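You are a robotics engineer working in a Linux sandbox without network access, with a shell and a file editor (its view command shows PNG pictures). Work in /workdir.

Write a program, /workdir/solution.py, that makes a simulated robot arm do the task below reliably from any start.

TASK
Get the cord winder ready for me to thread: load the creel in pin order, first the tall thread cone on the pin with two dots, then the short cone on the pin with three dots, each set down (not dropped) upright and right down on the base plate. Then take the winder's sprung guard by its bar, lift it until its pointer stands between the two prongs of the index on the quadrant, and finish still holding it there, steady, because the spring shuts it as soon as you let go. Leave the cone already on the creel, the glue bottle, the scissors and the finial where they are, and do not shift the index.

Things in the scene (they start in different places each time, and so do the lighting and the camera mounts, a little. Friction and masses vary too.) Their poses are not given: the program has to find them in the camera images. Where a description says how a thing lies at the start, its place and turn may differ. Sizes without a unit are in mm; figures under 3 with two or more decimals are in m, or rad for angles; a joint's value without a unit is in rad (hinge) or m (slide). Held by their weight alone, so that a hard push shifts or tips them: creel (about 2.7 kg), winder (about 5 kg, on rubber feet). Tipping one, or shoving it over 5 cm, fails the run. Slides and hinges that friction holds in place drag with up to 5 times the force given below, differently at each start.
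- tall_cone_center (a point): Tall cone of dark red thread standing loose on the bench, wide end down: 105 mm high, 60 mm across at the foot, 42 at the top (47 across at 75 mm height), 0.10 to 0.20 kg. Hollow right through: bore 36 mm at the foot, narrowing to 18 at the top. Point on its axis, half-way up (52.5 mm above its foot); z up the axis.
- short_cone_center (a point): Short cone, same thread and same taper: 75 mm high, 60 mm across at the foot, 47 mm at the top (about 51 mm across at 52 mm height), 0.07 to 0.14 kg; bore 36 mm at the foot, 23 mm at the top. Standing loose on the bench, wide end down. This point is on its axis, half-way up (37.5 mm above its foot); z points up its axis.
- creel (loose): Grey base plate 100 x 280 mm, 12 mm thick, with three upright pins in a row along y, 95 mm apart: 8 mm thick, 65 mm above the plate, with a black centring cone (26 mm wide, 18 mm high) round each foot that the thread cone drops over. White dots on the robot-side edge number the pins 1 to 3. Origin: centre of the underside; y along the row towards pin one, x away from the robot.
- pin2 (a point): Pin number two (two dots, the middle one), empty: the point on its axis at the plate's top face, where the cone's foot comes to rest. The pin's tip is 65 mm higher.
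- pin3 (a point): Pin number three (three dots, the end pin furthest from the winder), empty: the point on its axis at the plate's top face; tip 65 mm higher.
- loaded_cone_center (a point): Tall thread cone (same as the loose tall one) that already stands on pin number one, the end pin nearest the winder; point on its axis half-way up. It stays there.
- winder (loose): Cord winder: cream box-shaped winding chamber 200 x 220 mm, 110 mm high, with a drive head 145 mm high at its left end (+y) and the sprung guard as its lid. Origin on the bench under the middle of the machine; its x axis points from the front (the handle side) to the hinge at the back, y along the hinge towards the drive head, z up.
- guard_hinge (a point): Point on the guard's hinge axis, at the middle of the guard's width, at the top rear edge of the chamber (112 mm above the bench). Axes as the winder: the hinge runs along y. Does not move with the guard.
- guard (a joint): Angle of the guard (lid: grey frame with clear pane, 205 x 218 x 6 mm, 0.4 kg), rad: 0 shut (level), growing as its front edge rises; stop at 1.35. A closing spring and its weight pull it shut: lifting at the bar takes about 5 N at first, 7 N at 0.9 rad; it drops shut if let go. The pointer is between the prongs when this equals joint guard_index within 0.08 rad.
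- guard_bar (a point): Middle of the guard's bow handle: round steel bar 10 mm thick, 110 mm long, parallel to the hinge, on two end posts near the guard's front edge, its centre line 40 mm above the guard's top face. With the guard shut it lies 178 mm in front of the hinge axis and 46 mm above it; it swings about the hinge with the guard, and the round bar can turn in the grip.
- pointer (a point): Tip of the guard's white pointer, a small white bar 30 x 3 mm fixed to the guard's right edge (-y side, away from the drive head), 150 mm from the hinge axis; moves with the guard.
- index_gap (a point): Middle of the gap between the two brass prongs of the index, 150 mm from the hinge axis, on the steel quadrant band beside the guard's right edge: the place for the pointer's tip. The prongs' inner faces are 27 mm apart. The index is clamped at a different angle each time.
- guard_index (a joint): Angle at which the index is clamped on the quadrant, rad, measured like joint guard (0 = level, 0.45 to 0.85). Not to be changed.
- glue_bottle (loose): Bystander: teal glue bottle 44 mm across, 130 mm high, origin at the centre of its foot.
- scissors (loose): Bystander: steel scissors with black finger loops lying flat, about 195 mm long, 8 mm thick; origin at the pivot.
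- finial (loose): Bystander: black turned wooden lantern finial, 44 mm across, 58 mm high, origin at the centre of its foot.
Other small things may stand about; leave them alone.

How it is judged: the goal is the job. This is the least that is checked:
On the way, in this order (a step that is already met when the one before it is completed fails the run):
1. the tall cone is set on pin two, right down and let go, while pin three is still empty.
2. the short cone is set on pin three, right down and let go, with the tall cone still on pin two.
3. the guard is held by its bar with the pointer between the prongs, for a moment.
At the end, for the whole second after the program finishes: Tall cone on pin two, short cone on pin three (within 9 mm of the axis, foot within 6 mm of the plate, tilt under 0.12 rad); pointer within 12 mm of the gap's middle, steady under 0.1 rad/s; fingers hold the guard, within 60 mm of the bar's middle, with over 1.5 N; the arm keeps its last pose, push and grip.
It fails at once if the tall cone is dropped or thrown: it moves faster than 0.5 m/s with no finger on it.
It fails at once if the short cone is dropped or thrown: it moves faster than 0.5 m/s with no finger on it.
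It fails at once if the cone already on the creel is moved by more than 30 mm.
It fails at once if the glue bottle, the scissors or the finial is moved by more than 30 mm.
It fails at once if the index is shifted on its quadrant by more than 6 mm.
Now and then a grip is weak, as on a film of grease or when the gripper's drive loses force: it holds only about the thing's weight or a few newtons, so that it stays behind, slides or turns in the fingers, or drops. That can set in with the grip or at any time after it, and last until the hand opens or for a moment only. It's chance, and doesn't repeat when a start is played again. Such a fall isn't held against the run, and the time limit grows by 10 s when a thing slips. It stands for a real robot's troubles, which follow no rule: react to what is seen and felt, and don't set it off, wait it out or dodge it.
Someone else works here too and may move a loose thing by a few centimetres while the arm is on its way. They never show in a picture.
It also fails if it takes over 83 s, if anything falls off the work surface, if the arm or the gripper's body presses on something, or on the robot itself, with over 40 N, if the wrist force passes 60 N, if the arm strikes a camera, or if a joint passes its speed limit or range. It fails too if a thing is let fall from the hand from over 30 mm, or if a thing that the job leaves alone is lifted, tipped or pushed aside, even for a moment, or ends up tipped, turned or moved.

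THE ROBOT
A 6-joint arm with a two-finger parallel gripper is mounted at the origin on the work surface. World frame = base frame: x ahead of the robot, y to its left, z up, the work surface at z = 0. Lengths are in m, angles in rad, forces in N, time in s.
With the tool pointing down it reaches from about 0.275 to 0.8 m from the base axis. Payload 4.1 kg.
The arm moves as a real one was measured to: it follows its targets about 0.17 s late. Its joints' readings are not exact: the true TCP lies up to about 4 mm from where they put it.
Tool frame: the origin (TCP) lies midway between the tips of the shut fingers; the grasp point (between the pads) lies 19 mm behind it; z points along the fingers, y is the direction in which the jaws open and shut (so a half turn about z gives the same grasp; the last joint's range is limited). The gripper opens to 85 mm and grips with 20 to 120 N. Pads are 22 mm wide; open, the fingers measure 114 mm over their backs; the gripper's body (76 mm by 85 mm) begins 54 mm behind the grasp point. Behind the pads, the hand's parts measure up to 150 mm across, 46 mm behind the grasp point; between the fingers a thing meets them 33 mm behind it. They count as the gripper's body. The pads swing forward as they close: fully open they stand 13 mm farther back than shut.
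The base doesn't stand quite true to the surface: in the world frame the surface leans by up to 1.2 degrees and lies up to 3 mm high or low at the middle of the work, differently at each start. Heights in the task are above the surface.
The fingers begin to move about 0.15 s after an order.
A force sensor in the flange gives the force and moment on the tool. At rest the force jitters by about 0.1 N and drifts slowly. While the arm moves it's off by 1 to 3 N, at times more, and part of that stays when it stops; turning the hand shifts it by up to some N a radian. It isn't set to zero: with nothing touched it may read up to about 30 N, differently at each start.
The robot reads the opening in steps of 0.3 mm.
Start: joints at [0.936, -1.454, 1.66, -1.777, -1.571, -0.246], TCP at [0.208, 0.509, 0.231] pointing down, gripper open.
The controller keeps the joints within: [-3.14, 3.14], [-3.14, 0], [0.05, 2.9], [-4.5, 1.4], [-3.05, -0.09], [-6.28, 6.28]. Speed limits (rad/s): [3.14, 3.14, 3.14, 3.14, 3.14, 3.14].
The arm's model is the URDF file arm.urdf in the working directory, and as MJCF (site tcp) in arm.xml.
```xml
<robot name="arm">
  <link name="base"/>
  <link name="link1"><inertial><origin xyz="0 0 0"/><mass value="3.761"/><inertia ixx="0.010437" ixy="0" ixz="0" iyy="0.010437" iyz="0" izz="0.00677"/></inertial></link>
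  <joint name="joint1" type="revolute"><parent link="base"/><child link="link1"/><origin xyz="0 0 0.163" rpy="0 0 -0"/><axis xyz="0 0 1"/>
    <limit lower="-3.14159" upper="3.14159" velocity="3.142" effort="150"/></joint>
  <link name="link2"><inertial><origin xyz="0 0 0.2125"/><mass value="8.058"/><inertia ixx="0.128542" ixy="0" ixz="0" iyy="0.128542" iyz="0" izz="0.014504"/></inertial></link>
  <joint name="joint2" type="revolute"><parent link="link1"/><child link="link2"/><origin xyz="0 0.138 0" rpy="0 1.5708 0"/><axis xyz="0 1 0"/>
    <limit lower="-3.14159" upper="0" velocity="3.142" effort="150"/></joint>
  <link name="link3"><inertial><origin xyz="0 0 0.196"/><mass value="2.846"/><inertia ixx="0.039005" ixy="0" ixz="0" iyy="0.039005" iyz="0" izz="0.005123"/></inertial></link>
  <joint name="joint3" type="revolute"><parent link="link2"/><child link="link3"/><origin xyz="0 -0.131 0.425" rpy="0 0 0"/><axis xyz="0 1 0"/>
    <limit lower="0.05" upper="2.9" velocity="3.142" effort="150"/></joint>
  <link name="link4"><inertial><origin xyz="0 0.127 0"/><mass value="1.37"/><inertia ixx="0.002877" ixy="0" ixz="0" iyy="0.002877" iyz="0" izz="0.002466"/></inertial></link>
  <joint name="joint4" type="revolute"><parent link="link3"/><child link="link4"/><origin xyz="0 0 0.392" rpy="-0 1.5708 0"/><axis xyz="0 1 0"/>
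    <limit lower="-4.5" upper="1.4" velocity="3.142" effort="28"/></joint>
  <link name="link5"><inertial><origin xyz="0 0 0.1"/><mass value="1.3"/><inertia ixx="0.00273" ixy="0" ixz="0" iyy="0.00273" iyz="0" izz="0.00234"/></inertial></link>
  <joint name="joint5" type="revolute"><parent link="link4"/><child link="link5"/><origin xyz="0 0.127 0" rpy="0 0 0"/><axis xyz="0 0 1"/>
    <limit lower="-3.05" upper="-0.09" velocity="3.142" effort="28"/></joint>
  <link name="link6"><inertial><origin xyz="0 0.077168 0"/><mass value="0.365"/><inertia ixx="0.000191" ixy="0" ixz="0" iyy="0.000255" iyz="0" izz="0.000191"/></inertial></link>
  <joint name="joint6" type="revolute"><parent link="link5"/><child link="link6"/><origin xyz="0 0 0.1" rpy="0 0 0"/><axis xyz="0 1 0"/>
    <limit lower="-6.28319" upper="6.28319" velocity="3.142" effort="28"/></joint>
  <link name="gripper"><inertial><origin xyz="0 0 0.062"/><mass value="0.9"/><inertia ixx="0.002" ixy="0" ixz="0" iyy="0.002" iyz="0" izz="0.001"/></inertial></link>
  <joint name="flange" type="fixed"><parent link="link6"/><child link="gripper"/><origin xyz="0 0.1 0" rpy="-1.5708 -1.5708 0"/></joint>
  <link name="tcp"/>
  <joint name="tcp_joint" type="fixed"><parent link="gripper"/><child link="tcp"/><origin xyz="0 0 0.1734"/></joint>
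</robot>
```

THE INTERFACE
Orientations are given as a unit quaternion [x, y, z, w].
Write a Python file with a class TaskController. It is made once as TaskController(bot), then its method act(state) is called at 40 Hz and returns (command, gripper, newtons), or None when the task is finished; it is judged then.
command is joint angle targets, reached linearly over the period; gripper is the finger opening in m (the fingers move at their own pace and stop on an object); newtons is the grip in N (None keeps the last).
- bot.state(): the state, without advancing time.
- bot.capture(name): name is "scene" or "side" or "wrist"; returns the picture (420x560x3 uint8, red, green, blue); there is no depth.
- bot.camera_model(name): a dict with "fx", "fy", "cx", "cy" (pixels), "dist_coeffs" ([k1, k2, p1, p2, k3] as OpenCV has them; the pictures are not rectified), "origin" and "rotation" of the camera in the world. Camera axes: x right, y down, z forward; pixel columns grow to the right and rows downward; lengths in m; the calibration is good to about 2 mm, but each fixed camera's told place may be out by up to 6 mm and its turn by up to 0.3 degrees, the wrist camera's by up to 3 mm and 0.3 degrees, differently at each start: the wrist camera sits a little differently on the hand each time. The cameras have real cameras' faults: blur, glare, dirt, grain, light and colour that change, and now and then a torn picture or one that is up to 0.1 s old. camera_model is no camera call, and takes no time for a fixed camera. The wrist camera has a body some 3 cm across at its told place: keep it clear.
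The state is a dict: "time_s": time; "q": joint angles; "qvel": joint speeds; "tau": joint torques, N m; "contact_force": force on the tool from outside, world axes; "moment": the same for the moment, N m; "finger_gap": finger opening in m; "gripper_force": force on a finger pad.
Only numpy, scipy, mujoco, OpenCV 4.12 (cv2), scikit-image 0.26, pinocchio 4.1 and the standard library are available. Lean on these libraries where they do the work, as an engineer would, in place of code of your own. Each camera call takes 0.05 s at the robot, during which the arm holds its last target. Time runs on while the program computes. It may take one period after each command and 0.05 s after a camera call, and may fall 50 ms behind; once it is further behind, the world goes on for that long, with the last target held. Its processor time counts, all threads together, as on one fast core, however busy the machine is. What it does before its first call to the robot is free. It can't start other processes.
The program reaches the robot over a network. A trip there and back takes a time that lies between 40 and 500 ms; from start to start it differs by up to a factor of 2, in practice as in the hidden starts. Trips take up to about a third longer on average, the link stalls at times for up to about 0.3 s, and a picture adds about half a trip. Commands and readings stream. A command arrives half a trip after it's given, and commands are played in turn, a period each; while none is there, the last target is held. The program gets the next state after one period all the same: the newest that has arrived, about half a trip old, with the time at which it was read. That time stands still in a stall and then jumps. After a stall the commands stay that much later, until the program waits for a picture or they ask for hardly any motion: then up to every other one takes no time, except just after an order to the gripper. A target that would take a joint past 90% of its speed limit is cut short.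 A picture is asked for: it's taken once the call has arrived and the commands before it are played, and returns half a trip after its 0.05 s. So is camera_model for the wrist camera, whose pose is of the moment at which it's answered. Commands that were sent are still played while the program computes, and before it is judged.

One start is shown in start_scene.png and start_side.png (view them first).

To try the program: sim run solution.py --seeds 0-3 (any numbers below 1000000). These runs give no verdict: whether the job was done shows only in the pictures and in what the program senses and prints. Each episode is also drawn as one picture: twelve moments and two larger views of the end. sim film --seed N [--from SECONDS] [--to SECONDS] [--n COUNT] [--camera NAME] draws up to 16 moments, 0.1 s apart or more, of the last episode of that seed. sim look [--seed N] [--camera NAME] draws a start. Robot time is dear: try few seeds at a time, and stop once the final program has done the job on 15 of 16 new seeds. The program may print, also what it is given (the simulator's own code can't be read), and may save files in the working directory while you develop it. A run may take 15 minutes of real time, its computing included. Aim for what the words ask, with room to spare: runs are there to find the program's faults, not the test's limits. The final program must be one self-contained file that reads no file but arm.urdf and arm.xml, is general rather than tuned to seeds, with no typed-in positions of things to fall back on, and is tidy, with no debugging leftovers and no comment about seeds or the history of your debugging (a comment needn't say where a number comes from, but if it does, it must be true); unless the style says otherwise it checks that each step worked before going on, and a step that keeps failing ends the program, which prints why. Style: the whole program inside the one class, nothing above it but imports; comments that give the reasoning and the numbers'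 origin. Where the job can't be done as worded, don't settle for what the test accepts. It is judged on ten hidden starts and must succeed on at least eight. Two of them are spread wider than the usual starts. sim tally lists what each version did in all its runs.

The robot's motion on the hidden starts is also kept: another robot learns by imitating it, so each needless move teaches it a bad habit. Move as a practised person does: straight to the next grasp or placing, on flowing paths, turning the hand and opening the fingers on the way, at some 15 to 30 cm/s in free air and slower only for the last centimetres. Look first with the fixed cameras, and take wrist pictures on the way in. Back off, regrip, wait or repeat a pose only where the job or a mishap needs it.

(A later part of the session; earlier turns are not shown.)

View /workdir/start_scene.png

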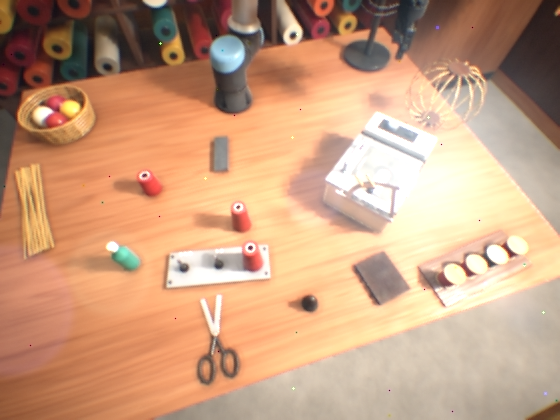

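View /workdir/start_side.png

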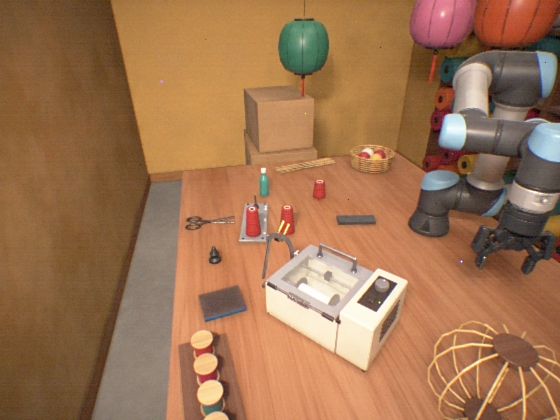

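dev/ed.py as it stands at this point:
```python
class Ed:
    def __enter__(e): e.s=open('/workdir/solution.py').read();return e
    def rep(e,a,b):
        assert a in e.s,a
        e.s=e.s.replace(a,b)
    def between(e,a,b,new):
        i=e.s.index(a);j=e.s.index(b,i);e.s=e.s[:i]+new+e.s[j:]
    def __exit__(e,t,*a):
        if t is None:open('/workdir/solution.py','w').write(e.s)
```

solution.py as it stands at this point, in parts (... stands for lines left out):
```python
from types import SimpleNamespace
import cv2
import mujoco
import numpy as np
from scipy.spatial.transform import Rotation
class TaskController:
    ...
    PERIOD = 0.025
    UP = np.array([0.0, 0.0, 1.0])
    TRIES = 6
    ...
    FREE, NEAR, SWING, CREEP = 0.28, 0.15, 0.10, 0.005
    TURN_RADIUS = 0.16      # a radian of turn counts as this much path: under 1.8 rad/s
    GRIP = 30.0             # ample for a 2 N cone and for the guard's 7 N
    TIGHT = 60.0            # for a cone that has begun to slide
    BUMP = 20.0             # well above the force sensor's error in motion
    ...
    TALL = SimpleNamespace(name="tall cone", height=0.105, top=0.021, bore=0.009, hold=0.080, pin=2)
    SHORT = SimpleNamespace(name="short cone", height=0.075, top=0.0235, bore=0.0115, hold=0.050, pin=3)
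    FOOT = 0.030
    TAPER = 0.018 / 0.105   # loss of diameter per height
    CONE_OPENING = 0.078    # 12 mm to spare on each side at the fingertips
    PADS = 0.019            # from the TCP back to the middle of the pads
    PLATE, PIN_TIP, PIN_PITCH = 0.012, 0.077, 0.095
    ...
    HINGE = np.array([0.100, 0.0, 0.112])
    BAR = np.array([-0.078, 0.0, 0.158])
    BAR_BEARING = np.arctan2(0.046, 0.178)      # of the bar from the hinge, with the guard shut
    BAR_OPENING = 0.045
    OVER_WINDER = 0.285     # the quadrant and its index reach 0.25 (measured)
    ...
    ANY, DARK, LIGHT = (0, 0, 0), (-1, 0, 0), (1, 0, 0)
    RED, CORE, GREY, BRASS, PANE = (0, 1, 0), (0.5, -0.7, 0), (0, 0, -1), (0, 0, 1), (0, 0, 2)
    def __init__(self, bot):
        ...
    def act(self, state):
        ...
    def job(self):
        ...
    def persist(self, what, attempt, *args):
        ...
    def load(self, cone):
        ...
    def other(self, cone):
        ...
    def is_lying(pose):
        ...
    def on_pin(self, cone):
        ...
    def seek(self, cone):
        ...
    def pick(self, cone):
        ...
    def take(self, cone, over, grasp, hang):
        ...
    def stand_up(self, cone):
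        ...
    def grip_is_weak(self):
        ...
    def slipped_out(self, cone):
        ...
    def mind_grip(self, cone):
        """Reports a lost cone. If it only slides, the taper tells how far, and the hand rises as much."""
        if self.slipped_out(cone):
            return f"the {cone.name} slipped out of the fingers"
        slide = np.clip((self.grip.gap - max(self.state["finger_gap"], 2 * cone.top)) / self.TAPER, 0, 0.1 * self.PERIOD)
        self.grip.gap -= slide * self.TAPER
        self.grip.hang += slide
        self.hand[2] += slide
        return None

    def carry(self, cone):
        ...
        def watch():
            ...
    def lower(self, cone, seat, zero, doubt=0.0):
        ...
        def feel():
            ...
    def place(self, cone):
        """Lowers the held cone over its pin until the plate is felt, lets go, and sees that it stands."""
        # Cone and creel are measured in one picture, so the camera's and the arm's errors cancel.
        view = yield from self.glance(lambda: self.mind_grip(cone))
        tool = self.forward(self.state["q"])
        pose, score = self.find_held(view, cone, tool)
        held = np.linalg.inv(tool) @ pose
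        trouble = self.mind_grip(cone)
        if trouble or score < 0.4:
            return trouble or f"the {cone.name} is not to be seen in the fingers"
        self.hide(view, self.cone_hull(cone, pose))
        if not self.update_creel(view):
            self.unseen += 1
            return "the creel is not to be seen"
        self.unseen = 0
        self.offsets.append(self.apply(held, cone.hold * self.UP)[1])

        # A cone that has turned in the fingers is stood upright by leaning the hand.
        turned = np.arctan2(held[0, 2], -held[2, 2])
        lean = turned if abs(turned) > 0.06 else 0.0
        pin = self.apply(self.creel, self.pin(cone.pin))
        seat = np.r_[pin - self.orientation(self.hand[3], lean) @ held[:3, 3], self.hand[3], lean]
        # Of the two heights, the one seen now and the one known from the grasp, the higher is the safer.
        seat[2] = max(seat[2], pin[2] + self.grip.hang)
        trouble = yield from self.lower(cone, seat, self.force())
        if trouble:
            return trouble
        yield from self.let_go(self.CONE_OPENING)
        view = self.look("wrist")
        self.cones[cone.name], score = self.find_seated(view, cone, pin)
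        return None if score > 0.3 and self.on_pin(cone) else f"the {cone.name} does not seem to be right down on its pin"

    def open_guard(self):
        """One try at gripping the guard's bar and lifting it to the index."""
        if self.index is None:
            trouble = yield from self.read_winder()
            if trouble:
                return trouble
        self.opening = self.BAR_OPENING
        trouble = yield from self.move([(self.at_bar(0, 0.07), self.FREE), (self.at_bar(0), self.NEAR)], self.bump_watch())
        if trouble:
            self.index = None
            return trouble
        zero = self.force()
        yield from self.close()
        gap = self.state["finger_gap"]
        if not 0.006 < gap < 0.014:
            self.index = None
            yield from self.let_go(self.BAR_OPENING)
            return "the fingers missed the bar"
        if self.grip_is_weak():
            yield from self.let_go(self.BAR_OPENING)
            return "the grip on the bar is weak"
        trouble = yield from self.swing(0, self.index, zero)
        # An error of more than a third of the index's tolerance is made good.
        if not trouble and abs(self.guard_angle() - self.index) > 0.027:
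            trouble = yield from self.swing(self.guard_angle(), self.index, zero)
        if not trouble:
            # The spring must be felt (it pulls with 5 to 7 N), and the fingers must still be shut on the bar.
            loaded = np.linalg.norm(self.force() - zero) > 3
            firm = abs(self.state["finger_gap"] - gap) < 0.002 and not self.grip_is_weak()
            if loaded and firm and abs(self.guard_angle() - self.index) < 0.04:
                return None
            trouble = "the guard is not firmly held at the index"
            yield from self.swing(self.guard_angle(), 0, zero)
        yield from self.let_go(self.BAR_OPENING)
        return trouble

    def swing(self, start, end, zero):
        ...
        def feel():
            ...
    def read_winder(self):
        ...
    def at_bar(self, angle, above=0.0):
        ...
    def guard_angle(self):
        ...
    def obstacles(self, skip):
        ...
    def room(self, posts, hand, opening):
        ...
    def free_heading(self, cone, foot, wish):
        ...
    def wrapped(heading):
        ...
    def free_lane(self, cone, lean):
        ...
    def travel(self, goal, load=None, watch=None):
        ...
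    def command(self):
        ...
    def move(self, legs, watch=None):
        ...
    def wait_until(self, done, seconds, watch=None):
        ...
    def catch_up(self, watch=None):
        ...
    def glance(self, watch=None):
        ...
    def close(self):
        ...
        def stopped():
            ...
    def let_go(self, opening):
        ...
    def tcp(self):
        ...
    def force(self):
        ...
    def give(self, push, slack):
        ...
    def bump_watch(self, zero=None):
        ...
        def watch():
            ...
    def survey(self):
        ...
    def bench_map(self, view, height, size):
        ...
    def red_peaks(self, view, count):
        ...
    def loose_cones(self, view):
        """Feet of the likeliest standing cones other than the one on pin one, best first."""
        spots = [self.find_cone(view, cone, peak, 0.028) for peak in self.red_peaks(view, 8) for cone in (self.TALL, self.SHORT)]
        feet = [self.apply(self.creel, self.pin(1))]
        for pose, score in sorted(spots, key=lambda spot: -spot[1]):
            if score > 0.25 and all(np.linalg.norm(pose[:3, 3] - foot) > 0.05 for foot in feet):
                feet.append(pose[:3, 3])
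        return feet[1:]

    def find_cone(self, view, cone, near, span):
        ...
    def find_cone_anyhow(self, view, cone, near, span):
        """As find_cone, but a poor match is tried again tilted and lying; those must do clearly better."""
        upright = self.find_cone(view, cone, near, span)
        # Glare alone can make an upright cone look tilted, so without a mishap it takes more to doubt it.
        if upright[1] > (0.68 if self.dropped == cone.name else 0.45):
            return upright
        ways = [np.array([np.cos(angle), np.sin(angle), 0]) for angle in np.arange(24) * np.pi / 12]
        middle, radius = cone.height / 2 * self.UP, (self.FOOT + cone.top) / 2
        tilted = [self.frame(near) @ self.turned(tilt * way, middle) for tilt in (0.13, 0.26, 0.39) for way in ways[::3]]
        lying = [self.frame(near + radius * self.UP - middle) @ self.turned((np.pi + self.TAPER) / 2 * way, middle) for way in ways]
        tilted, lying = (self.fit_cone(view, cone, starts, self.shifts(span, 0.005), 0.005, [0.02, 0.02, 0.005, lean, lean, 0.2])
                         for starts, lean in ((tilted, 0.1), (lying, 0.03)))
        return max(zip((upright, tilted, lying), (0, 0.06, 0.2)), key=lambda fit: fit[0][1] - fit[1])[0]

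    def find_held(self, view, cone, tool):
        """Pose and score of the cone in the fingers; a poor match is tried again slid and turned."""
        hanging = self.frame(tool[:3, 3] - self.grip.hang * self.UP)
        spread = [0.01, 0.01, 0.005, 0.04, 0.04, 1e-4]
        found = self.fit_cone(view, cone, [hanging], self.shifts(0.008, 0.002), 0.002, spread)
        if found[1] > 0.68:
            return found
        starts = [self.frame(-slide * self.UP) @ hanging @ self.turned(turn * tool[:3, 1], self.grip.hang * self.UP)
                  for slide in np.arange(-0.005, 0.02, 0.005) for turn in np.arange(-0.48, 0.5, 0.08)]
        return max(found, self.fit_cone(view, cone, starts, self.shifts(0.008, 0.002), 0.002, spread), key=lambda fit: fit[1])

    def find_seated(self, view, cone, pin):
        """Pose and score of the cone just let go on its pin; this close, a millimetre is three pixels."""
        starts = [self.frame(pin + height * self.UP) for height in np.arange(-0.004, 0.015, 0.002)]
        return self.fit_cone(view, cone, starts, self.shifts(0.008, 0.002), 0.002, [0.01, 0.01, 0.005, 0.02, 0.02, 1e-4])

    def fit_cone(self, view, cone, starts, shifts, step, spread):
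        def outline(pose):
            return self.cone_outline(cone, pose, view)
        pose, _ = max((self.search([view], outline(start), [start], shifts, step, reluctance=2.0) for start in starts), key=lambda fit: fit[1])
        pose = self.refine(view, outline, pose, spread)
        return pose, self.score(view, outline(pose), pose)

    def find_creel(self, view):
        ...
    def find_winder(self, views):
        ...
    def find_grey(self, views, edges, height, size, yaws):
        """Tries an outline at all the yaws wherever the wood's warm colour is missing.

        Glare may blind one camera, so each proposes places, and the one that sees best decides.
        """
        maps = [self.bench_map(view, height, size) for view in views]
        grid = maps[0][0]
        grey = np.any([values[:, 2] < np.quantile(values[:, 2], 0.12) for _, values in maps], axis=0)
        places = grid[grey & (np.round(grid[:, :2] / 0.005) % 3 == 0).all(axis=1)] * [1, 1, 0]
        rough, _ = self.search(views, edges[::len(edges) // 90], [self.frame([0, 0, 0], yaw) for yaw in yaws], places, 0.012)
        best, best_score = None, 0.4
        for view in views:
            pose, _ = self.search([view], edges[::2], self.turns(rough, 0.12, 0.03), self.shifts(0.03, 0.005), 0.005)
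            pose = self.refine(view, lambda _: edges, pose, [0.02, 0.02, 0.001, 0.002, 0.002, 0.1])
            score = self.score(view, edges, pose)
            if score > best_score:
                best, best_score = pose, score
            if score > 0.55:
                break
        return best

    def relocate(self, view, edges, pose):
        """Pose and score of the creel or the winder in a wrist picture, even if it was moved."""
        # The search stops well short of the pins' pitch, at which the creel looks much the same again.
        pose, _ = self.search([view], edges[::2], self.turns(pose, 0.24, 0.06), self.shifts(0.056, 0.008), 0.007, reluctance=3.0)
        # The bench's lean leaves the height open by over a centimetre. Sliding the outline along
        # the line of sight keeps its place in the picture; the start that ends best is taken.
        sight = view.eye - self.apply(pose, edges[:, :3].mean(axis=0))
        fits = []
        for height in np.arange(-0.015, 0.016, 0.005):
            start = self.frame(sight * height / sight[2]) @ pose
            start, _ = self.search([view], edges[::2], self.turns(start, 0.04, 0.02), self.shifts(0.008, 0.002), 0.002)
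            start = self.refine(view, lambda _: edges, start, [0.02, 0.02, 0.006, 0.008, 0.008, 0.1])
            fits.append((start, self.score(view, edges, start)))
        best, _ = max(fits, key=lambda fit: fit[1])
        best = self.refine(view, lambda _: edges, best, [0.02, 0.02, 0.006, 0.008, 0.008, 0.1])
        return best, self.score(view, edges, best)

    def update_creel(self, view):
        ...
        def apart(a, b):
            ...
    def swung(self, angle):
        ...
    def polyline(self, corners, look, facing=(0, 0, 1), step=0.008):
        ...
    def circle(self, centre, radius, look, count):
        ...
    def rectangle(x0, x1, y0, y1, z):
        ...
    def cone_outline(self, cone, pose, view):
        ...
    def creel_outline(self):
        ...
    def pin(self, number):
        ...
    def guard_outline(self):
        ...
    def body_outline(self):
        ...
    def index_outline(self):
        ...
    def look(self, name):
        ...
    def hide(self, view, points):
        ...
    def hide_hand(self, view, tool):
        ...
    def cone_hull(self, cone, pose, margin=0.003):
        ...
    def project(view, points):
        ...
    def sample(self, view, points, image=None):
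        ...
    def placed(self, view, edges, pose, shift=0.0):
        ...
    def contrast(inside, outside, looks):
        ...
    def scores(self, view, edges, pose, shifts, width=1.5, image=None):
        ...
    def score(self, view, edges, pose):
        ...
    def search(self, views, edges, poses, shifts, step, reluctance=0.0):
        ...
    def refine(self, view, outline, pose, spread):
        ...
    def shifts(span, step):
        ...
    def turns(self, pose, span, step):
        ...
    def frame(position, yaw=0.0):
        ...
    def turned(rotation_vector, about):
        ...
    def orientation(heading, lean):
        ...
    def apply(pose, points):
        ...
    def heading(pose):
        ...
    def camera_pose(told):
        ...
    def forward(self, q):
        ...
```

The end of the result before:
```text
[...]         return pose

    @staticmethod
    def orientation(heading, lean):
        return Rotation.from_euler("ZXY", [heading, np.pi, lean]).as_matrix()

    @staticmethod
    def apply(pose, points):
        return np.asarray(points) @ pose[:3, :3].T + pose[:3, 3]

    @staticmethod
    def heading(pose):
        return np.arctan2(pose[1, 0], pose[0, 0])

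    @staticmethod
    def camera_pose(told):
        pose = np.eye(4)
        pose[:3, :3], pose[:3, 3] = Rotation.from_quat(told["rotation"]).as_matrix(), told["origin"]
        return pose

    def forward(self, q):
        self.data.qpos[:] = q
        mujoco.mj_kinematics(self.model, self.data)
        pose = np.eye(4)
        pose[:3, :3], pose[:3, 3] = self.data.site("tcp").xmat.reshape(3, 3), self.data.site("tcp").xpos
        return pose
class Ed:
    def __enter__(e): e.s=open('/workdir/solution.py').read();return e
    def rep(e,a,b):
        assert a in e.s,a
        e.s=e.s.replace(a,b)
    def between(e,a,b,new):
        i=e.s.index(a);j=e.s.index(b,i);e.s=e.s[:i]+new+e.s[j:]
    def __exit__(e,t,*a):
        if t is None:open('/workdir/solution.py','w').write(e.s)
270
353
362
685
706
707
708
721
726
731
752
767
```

```bash
cd /workdir && cat > dev/e16.py <<'EOF'
from ed import Ed
with Ed() as e:
    e.rep('''        slide = np.clip((self.grip.gap - max(self.state["finger_gap"], 2 * cone.top)) / self.TAPER, 0, 0.1 * self.PERIOD)
''','''        shrunk = self.grip.gap - max(self.state["finger_gap"], 2 * cone.top)
        slide = np.clip(shrunk / self.TAPER, 0, 0.1 * self.PERIOD)
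''')
    e.rep('''        return None if score > 0.3 and self.on_pin(cone) else f"the {cone.name} does not seem to be right down on its pin"
''','''        if score < 0.3 or not self.on_pin(cone):
            return f"the {cone.name} does not seem to be right down on its pin"
        return None
''')
    e.rep('''        trouble = yield from self.move([(self.at_bar(0, 0.07), self.FREE), (self.at_bar(0), self.NEAR)], self.bump_watch())
''','''        legs = [(self.at_bar(0, 0.07), self.FREE), (self.at_bar(0), self.NEAR)]
        trouble = yield from self.move(legs, self.bump_watch())
''')
    e.rep('''        spots = [self.find_cone(view, cone, peak, 0.028) for peak in self.red_peaks(view, 8) for cone in (self.TALL, self.SHORT)]
''','''        spots = [self.find_cone(view, cone, peak, 0.028)
                 for peak in self.red_peaks(view, 8) for cone in (self.TALL, self.SHORT)]
''')
    e.between('''        tilted = [self.frame(near) @ self.turned(tilt''','''        return max(zip((upright''','''        tilted = [self.frame(near) @ self.turned(tilt * way, middle)
                  for tilt in (0.13, 0.26, 0.39) for way in ways[::3]]
        lying = [self.frame(near + radius * self.UP - middle) @ self.turned((np.pi + self.TAPER) / 2 * way, middle)
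                 for way in ways]
        shifts = self.shifts(span, 0.005)
        tilted, lying = (self.fit_cone(view, cone, starts, shifts, 0.005, [0.02, 0.02, 0.005, lean, lean, 0.2])
                         for starts, lean in ((tilted, 0.1), (lying, 0.03)))
''')
    e.rep('''        return max(found, self.fit_cone(view, cone, starts, self.shifts(0.008, 0.002), 0.002, spread), key=lambda fit: fit[1])
''','''        again = self.fit_cone(view, cone, starts, self.shifts(0.008, 0.002), 0.002, spread)
        return max(found, again, key=lambda fit: fit[1])
''')
    e.rep('''        return self.fit_cone(view, cone, starts, self.shifts(0.008, 0.002), 0.002, [0.01, 0.01, 0.005, 0.02, 0.02, 1e-4])
''','''        spread = [0.01, 0.01, 0.005, 0.02, 0.02, 1e-4]
        return self.fit_cone(view, cone, starts, self.shifts(0.008, 0.002), 0.002, spread)
''')
    e.rep('''        pose, _ = max((self.search([view], outline(start), [start], shifts, step, reluctance=2.0) for start in starts), key=lambda fit: fit[1])
''','''        fits = [self.search([view], outline(start), [start], shifts, step, reluctance=2.0) for start in starts]
        pose, _ = max(fits, key=lambda fit: fit[1])
''')
    e.rep('''        rough, _ = self.search(views, edges[::len(edges) // 90], [self.frame([0, 0, 0], yaw) for yaw in yaws], places, 0.012)
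''','''        turns = [self.frame([0, 0, 0], yaw) for yaw in yaws]
        rough, _ = self.search(views, edges[::len(edges) // 90], turns, places, 0.012)
''')
    e.rep('''        pose, _ = self.search([view], edges[::2], self.turns(pose, 0.24, 0.06), self.shifts(0.056, 0.008), 0.007, reluctance=3.0)
''','''        pose, _ = self.search([view], edges[::2], self.turns(pose, 0.24, 0.06), self.shifts(0.056, 0.008), 0.007,
                              reluctance=3.0)
''')
EOF
python dev/e16.py; awk 'length>120{print FNR": "$0}' solution.py; grep -n "note\b\|seed\|self.wait(" solution.py; python -m pyflakes solution.py 2>&1 | head; cat dev/run.py; sim run solution.py --seeds 40-41
```

```text
import sys,pickle,copy,time,numpy as np
sys.path.insert(0,'/workdir')
import solution
np.set_printoptions(precision=4,suppress=True,linewidth=200)
class Spy:
    def __init__(s,b):s.b=b;s.pics=[]
    def capture(s,n):
        im=s.b.capture(n);s.pics.append((n,im,s.b.state()));return im
    def camera_model(s,n):return s.b.camera_model(n)
    def state(s):return s.b.state()
class TaskController(solution.TaskController):
    def __init__(s,bot):
        super().__init__(Spy(bot));s.log=[];s.notes=[]
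    def note(s,name,**k):
        print(f"{s.state['time_s']:.2f}",name,{a:(np.round(b,4).tolist() if not a in('moved','off','local','trim') else np.round(np.array(b)*1000,1).tolist()) for a,b in k.items() if a not in('view','pose','cone','ipose')})
        s.notes.append((name,s.state['time_s'],k))
    def act(s,st):
        try:r=super().act(st)
        except Exception:
            import traceback;traceback.print_exc(file=sys.stdout);r=None
        if r is not None:s.log.append((st,s.hand.copy(),s.opening))
        else:
            for c in('scene','side'):s.bot.capture(c)
            ms={c:s.bot.camera_model(c) for c in('scene','side')};ms['wrist']=s.wrist_model
            tag='%05d'%(int(abs(ms['scene']['origin'][0])*1e7)%100000);print('tag',tag)
            for n in s.notes:
                if 'view' in n[2]: n[2]['view'].image=n[2]['view'].image.astype(np.float16)
            pickle.dump(dict(log=s.log,notes=s.notes,pics=s.bot.pics,ms=ms,mount=s.mount),open(f'/workdir/data/r{tag}.pkl','wb'))
        return r
seed 40: ran (26.83 s, 0.86 s of it while the program computed)
  peaks (forces smoothed over 0.04 s; joint_speed as a share of its limit): {'wrist_N': 10.86, 'joint_speed': 0.29}
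  printed:
    Both cones are on their pins and the guard is held at the index.
seed 41: ran (25.4 s, 0.71 s of it while the program computed)
  peaks (forces smoothed over 0.04 s; joint_speed as a share of its limit): {'wrist_N': 11.64, 'joint_speed': 0.45}; upsets: ['tall_cone was moved 15 mm at 2.6 s']
  printed:
    Both cones are on their pins and the guard is held at the index.
seed 40 drawn, picture: /workdir/pics/film_86_40.png
seed 41 drawn, picture: /workdir/pics/film_86_41.png
2 run
```

View /workdir/pics/film_86_40.png

View /workdir/pics/film_86_41.png

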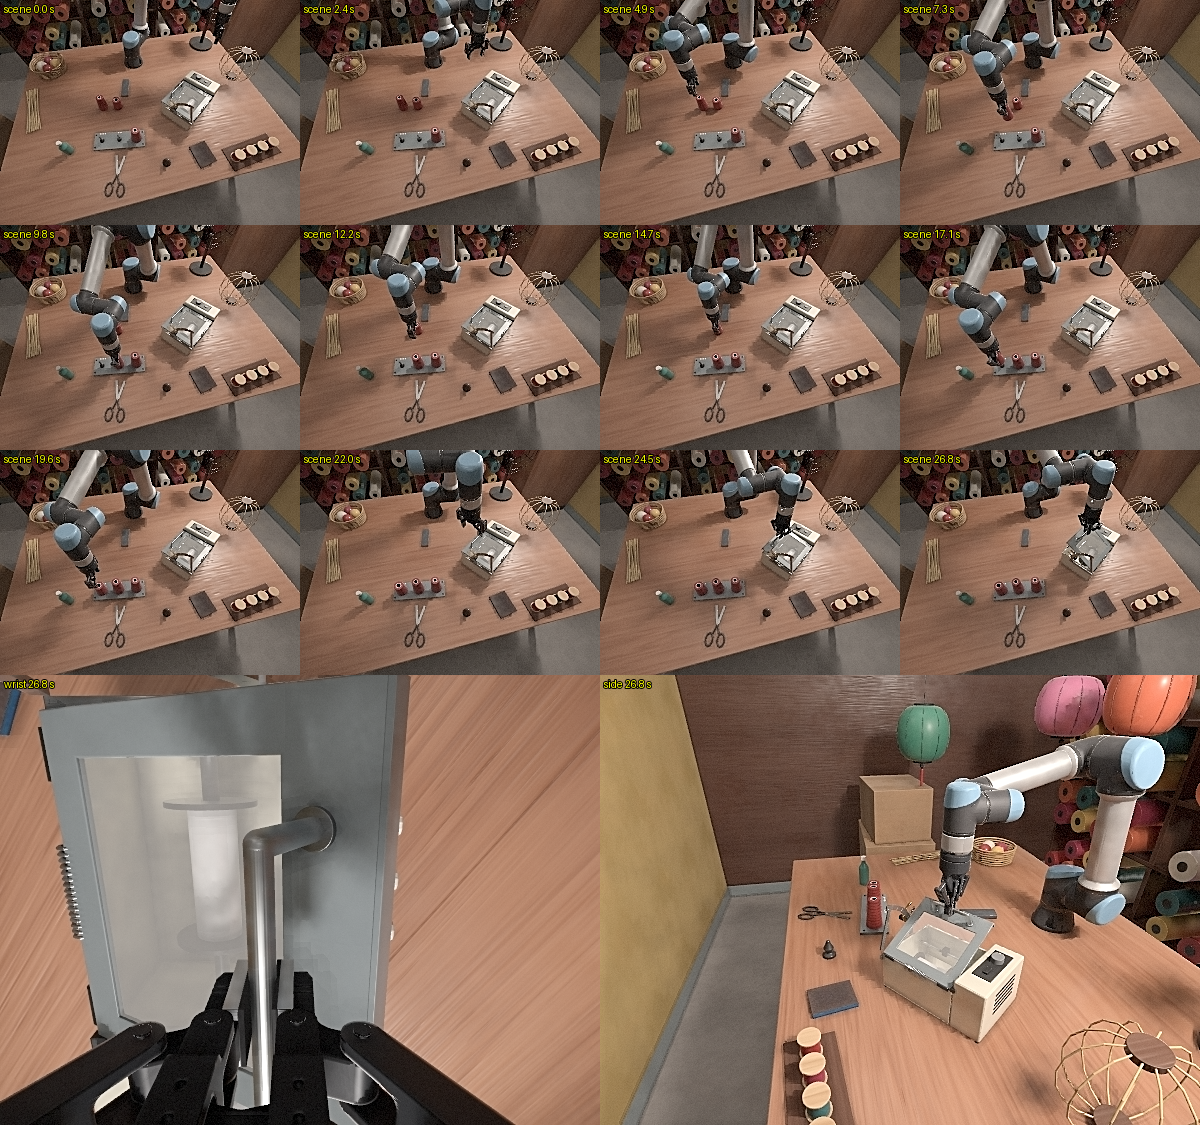

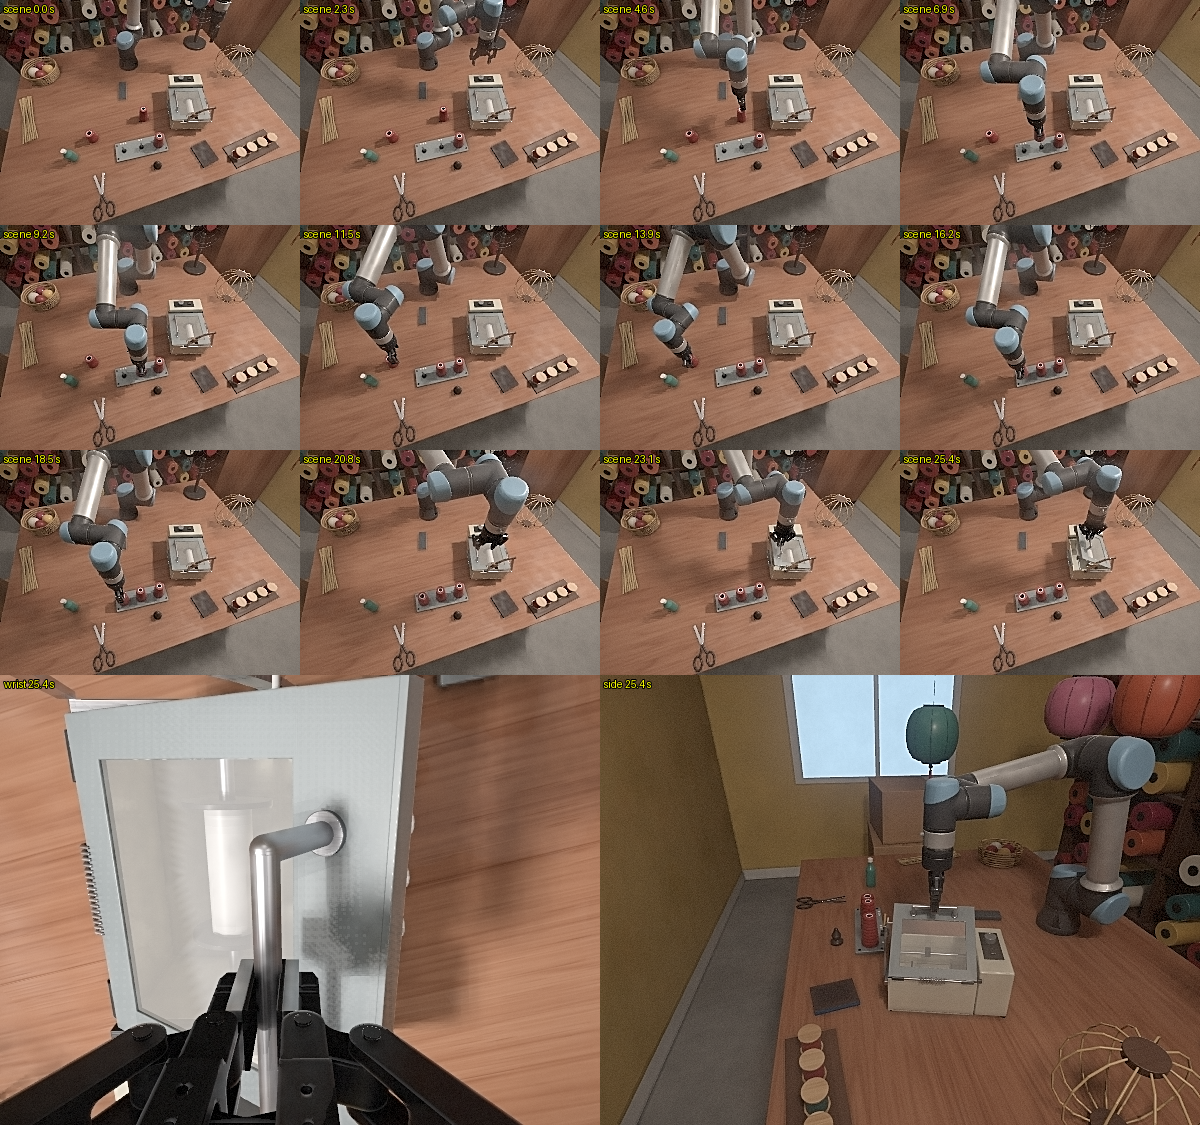

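```bash
cd /workdir && sim film --seed 40 --from 26.8 --n 1 --camera scene; sim film --seed 40 --from 26.8 --n 1 --camera side; sim film --help 2>&1 | head -20; ls -t pics | head -3; python -c "
import cv2,glob,os
for f in sorted(glob.glob('pics/*'),key=os.path.getmtime)[-2:]:print(f,cv2.imread(f).shape)"
```

```text
picture: /workdir/pics/part_1_40.png
picture: /workdir/pics/part_2_40.png
usage: sim film [-h] [--seed SEED] [--from START] [--to STOP] [--n N]
                [--camera CAMERA]

options:
  -h, --help       show this help message and exit
  --seed SEED
  --from START
  --to STOP
  --n N
  --camera CAMERA
part_2_40.png
part_1_40.png
film_86_41.png
pics/part_1_40.png (450, 1200, 3)
pics/part_2_40.png (450, 1200, 3)
```

View /workdir/pics/part_1_40.png

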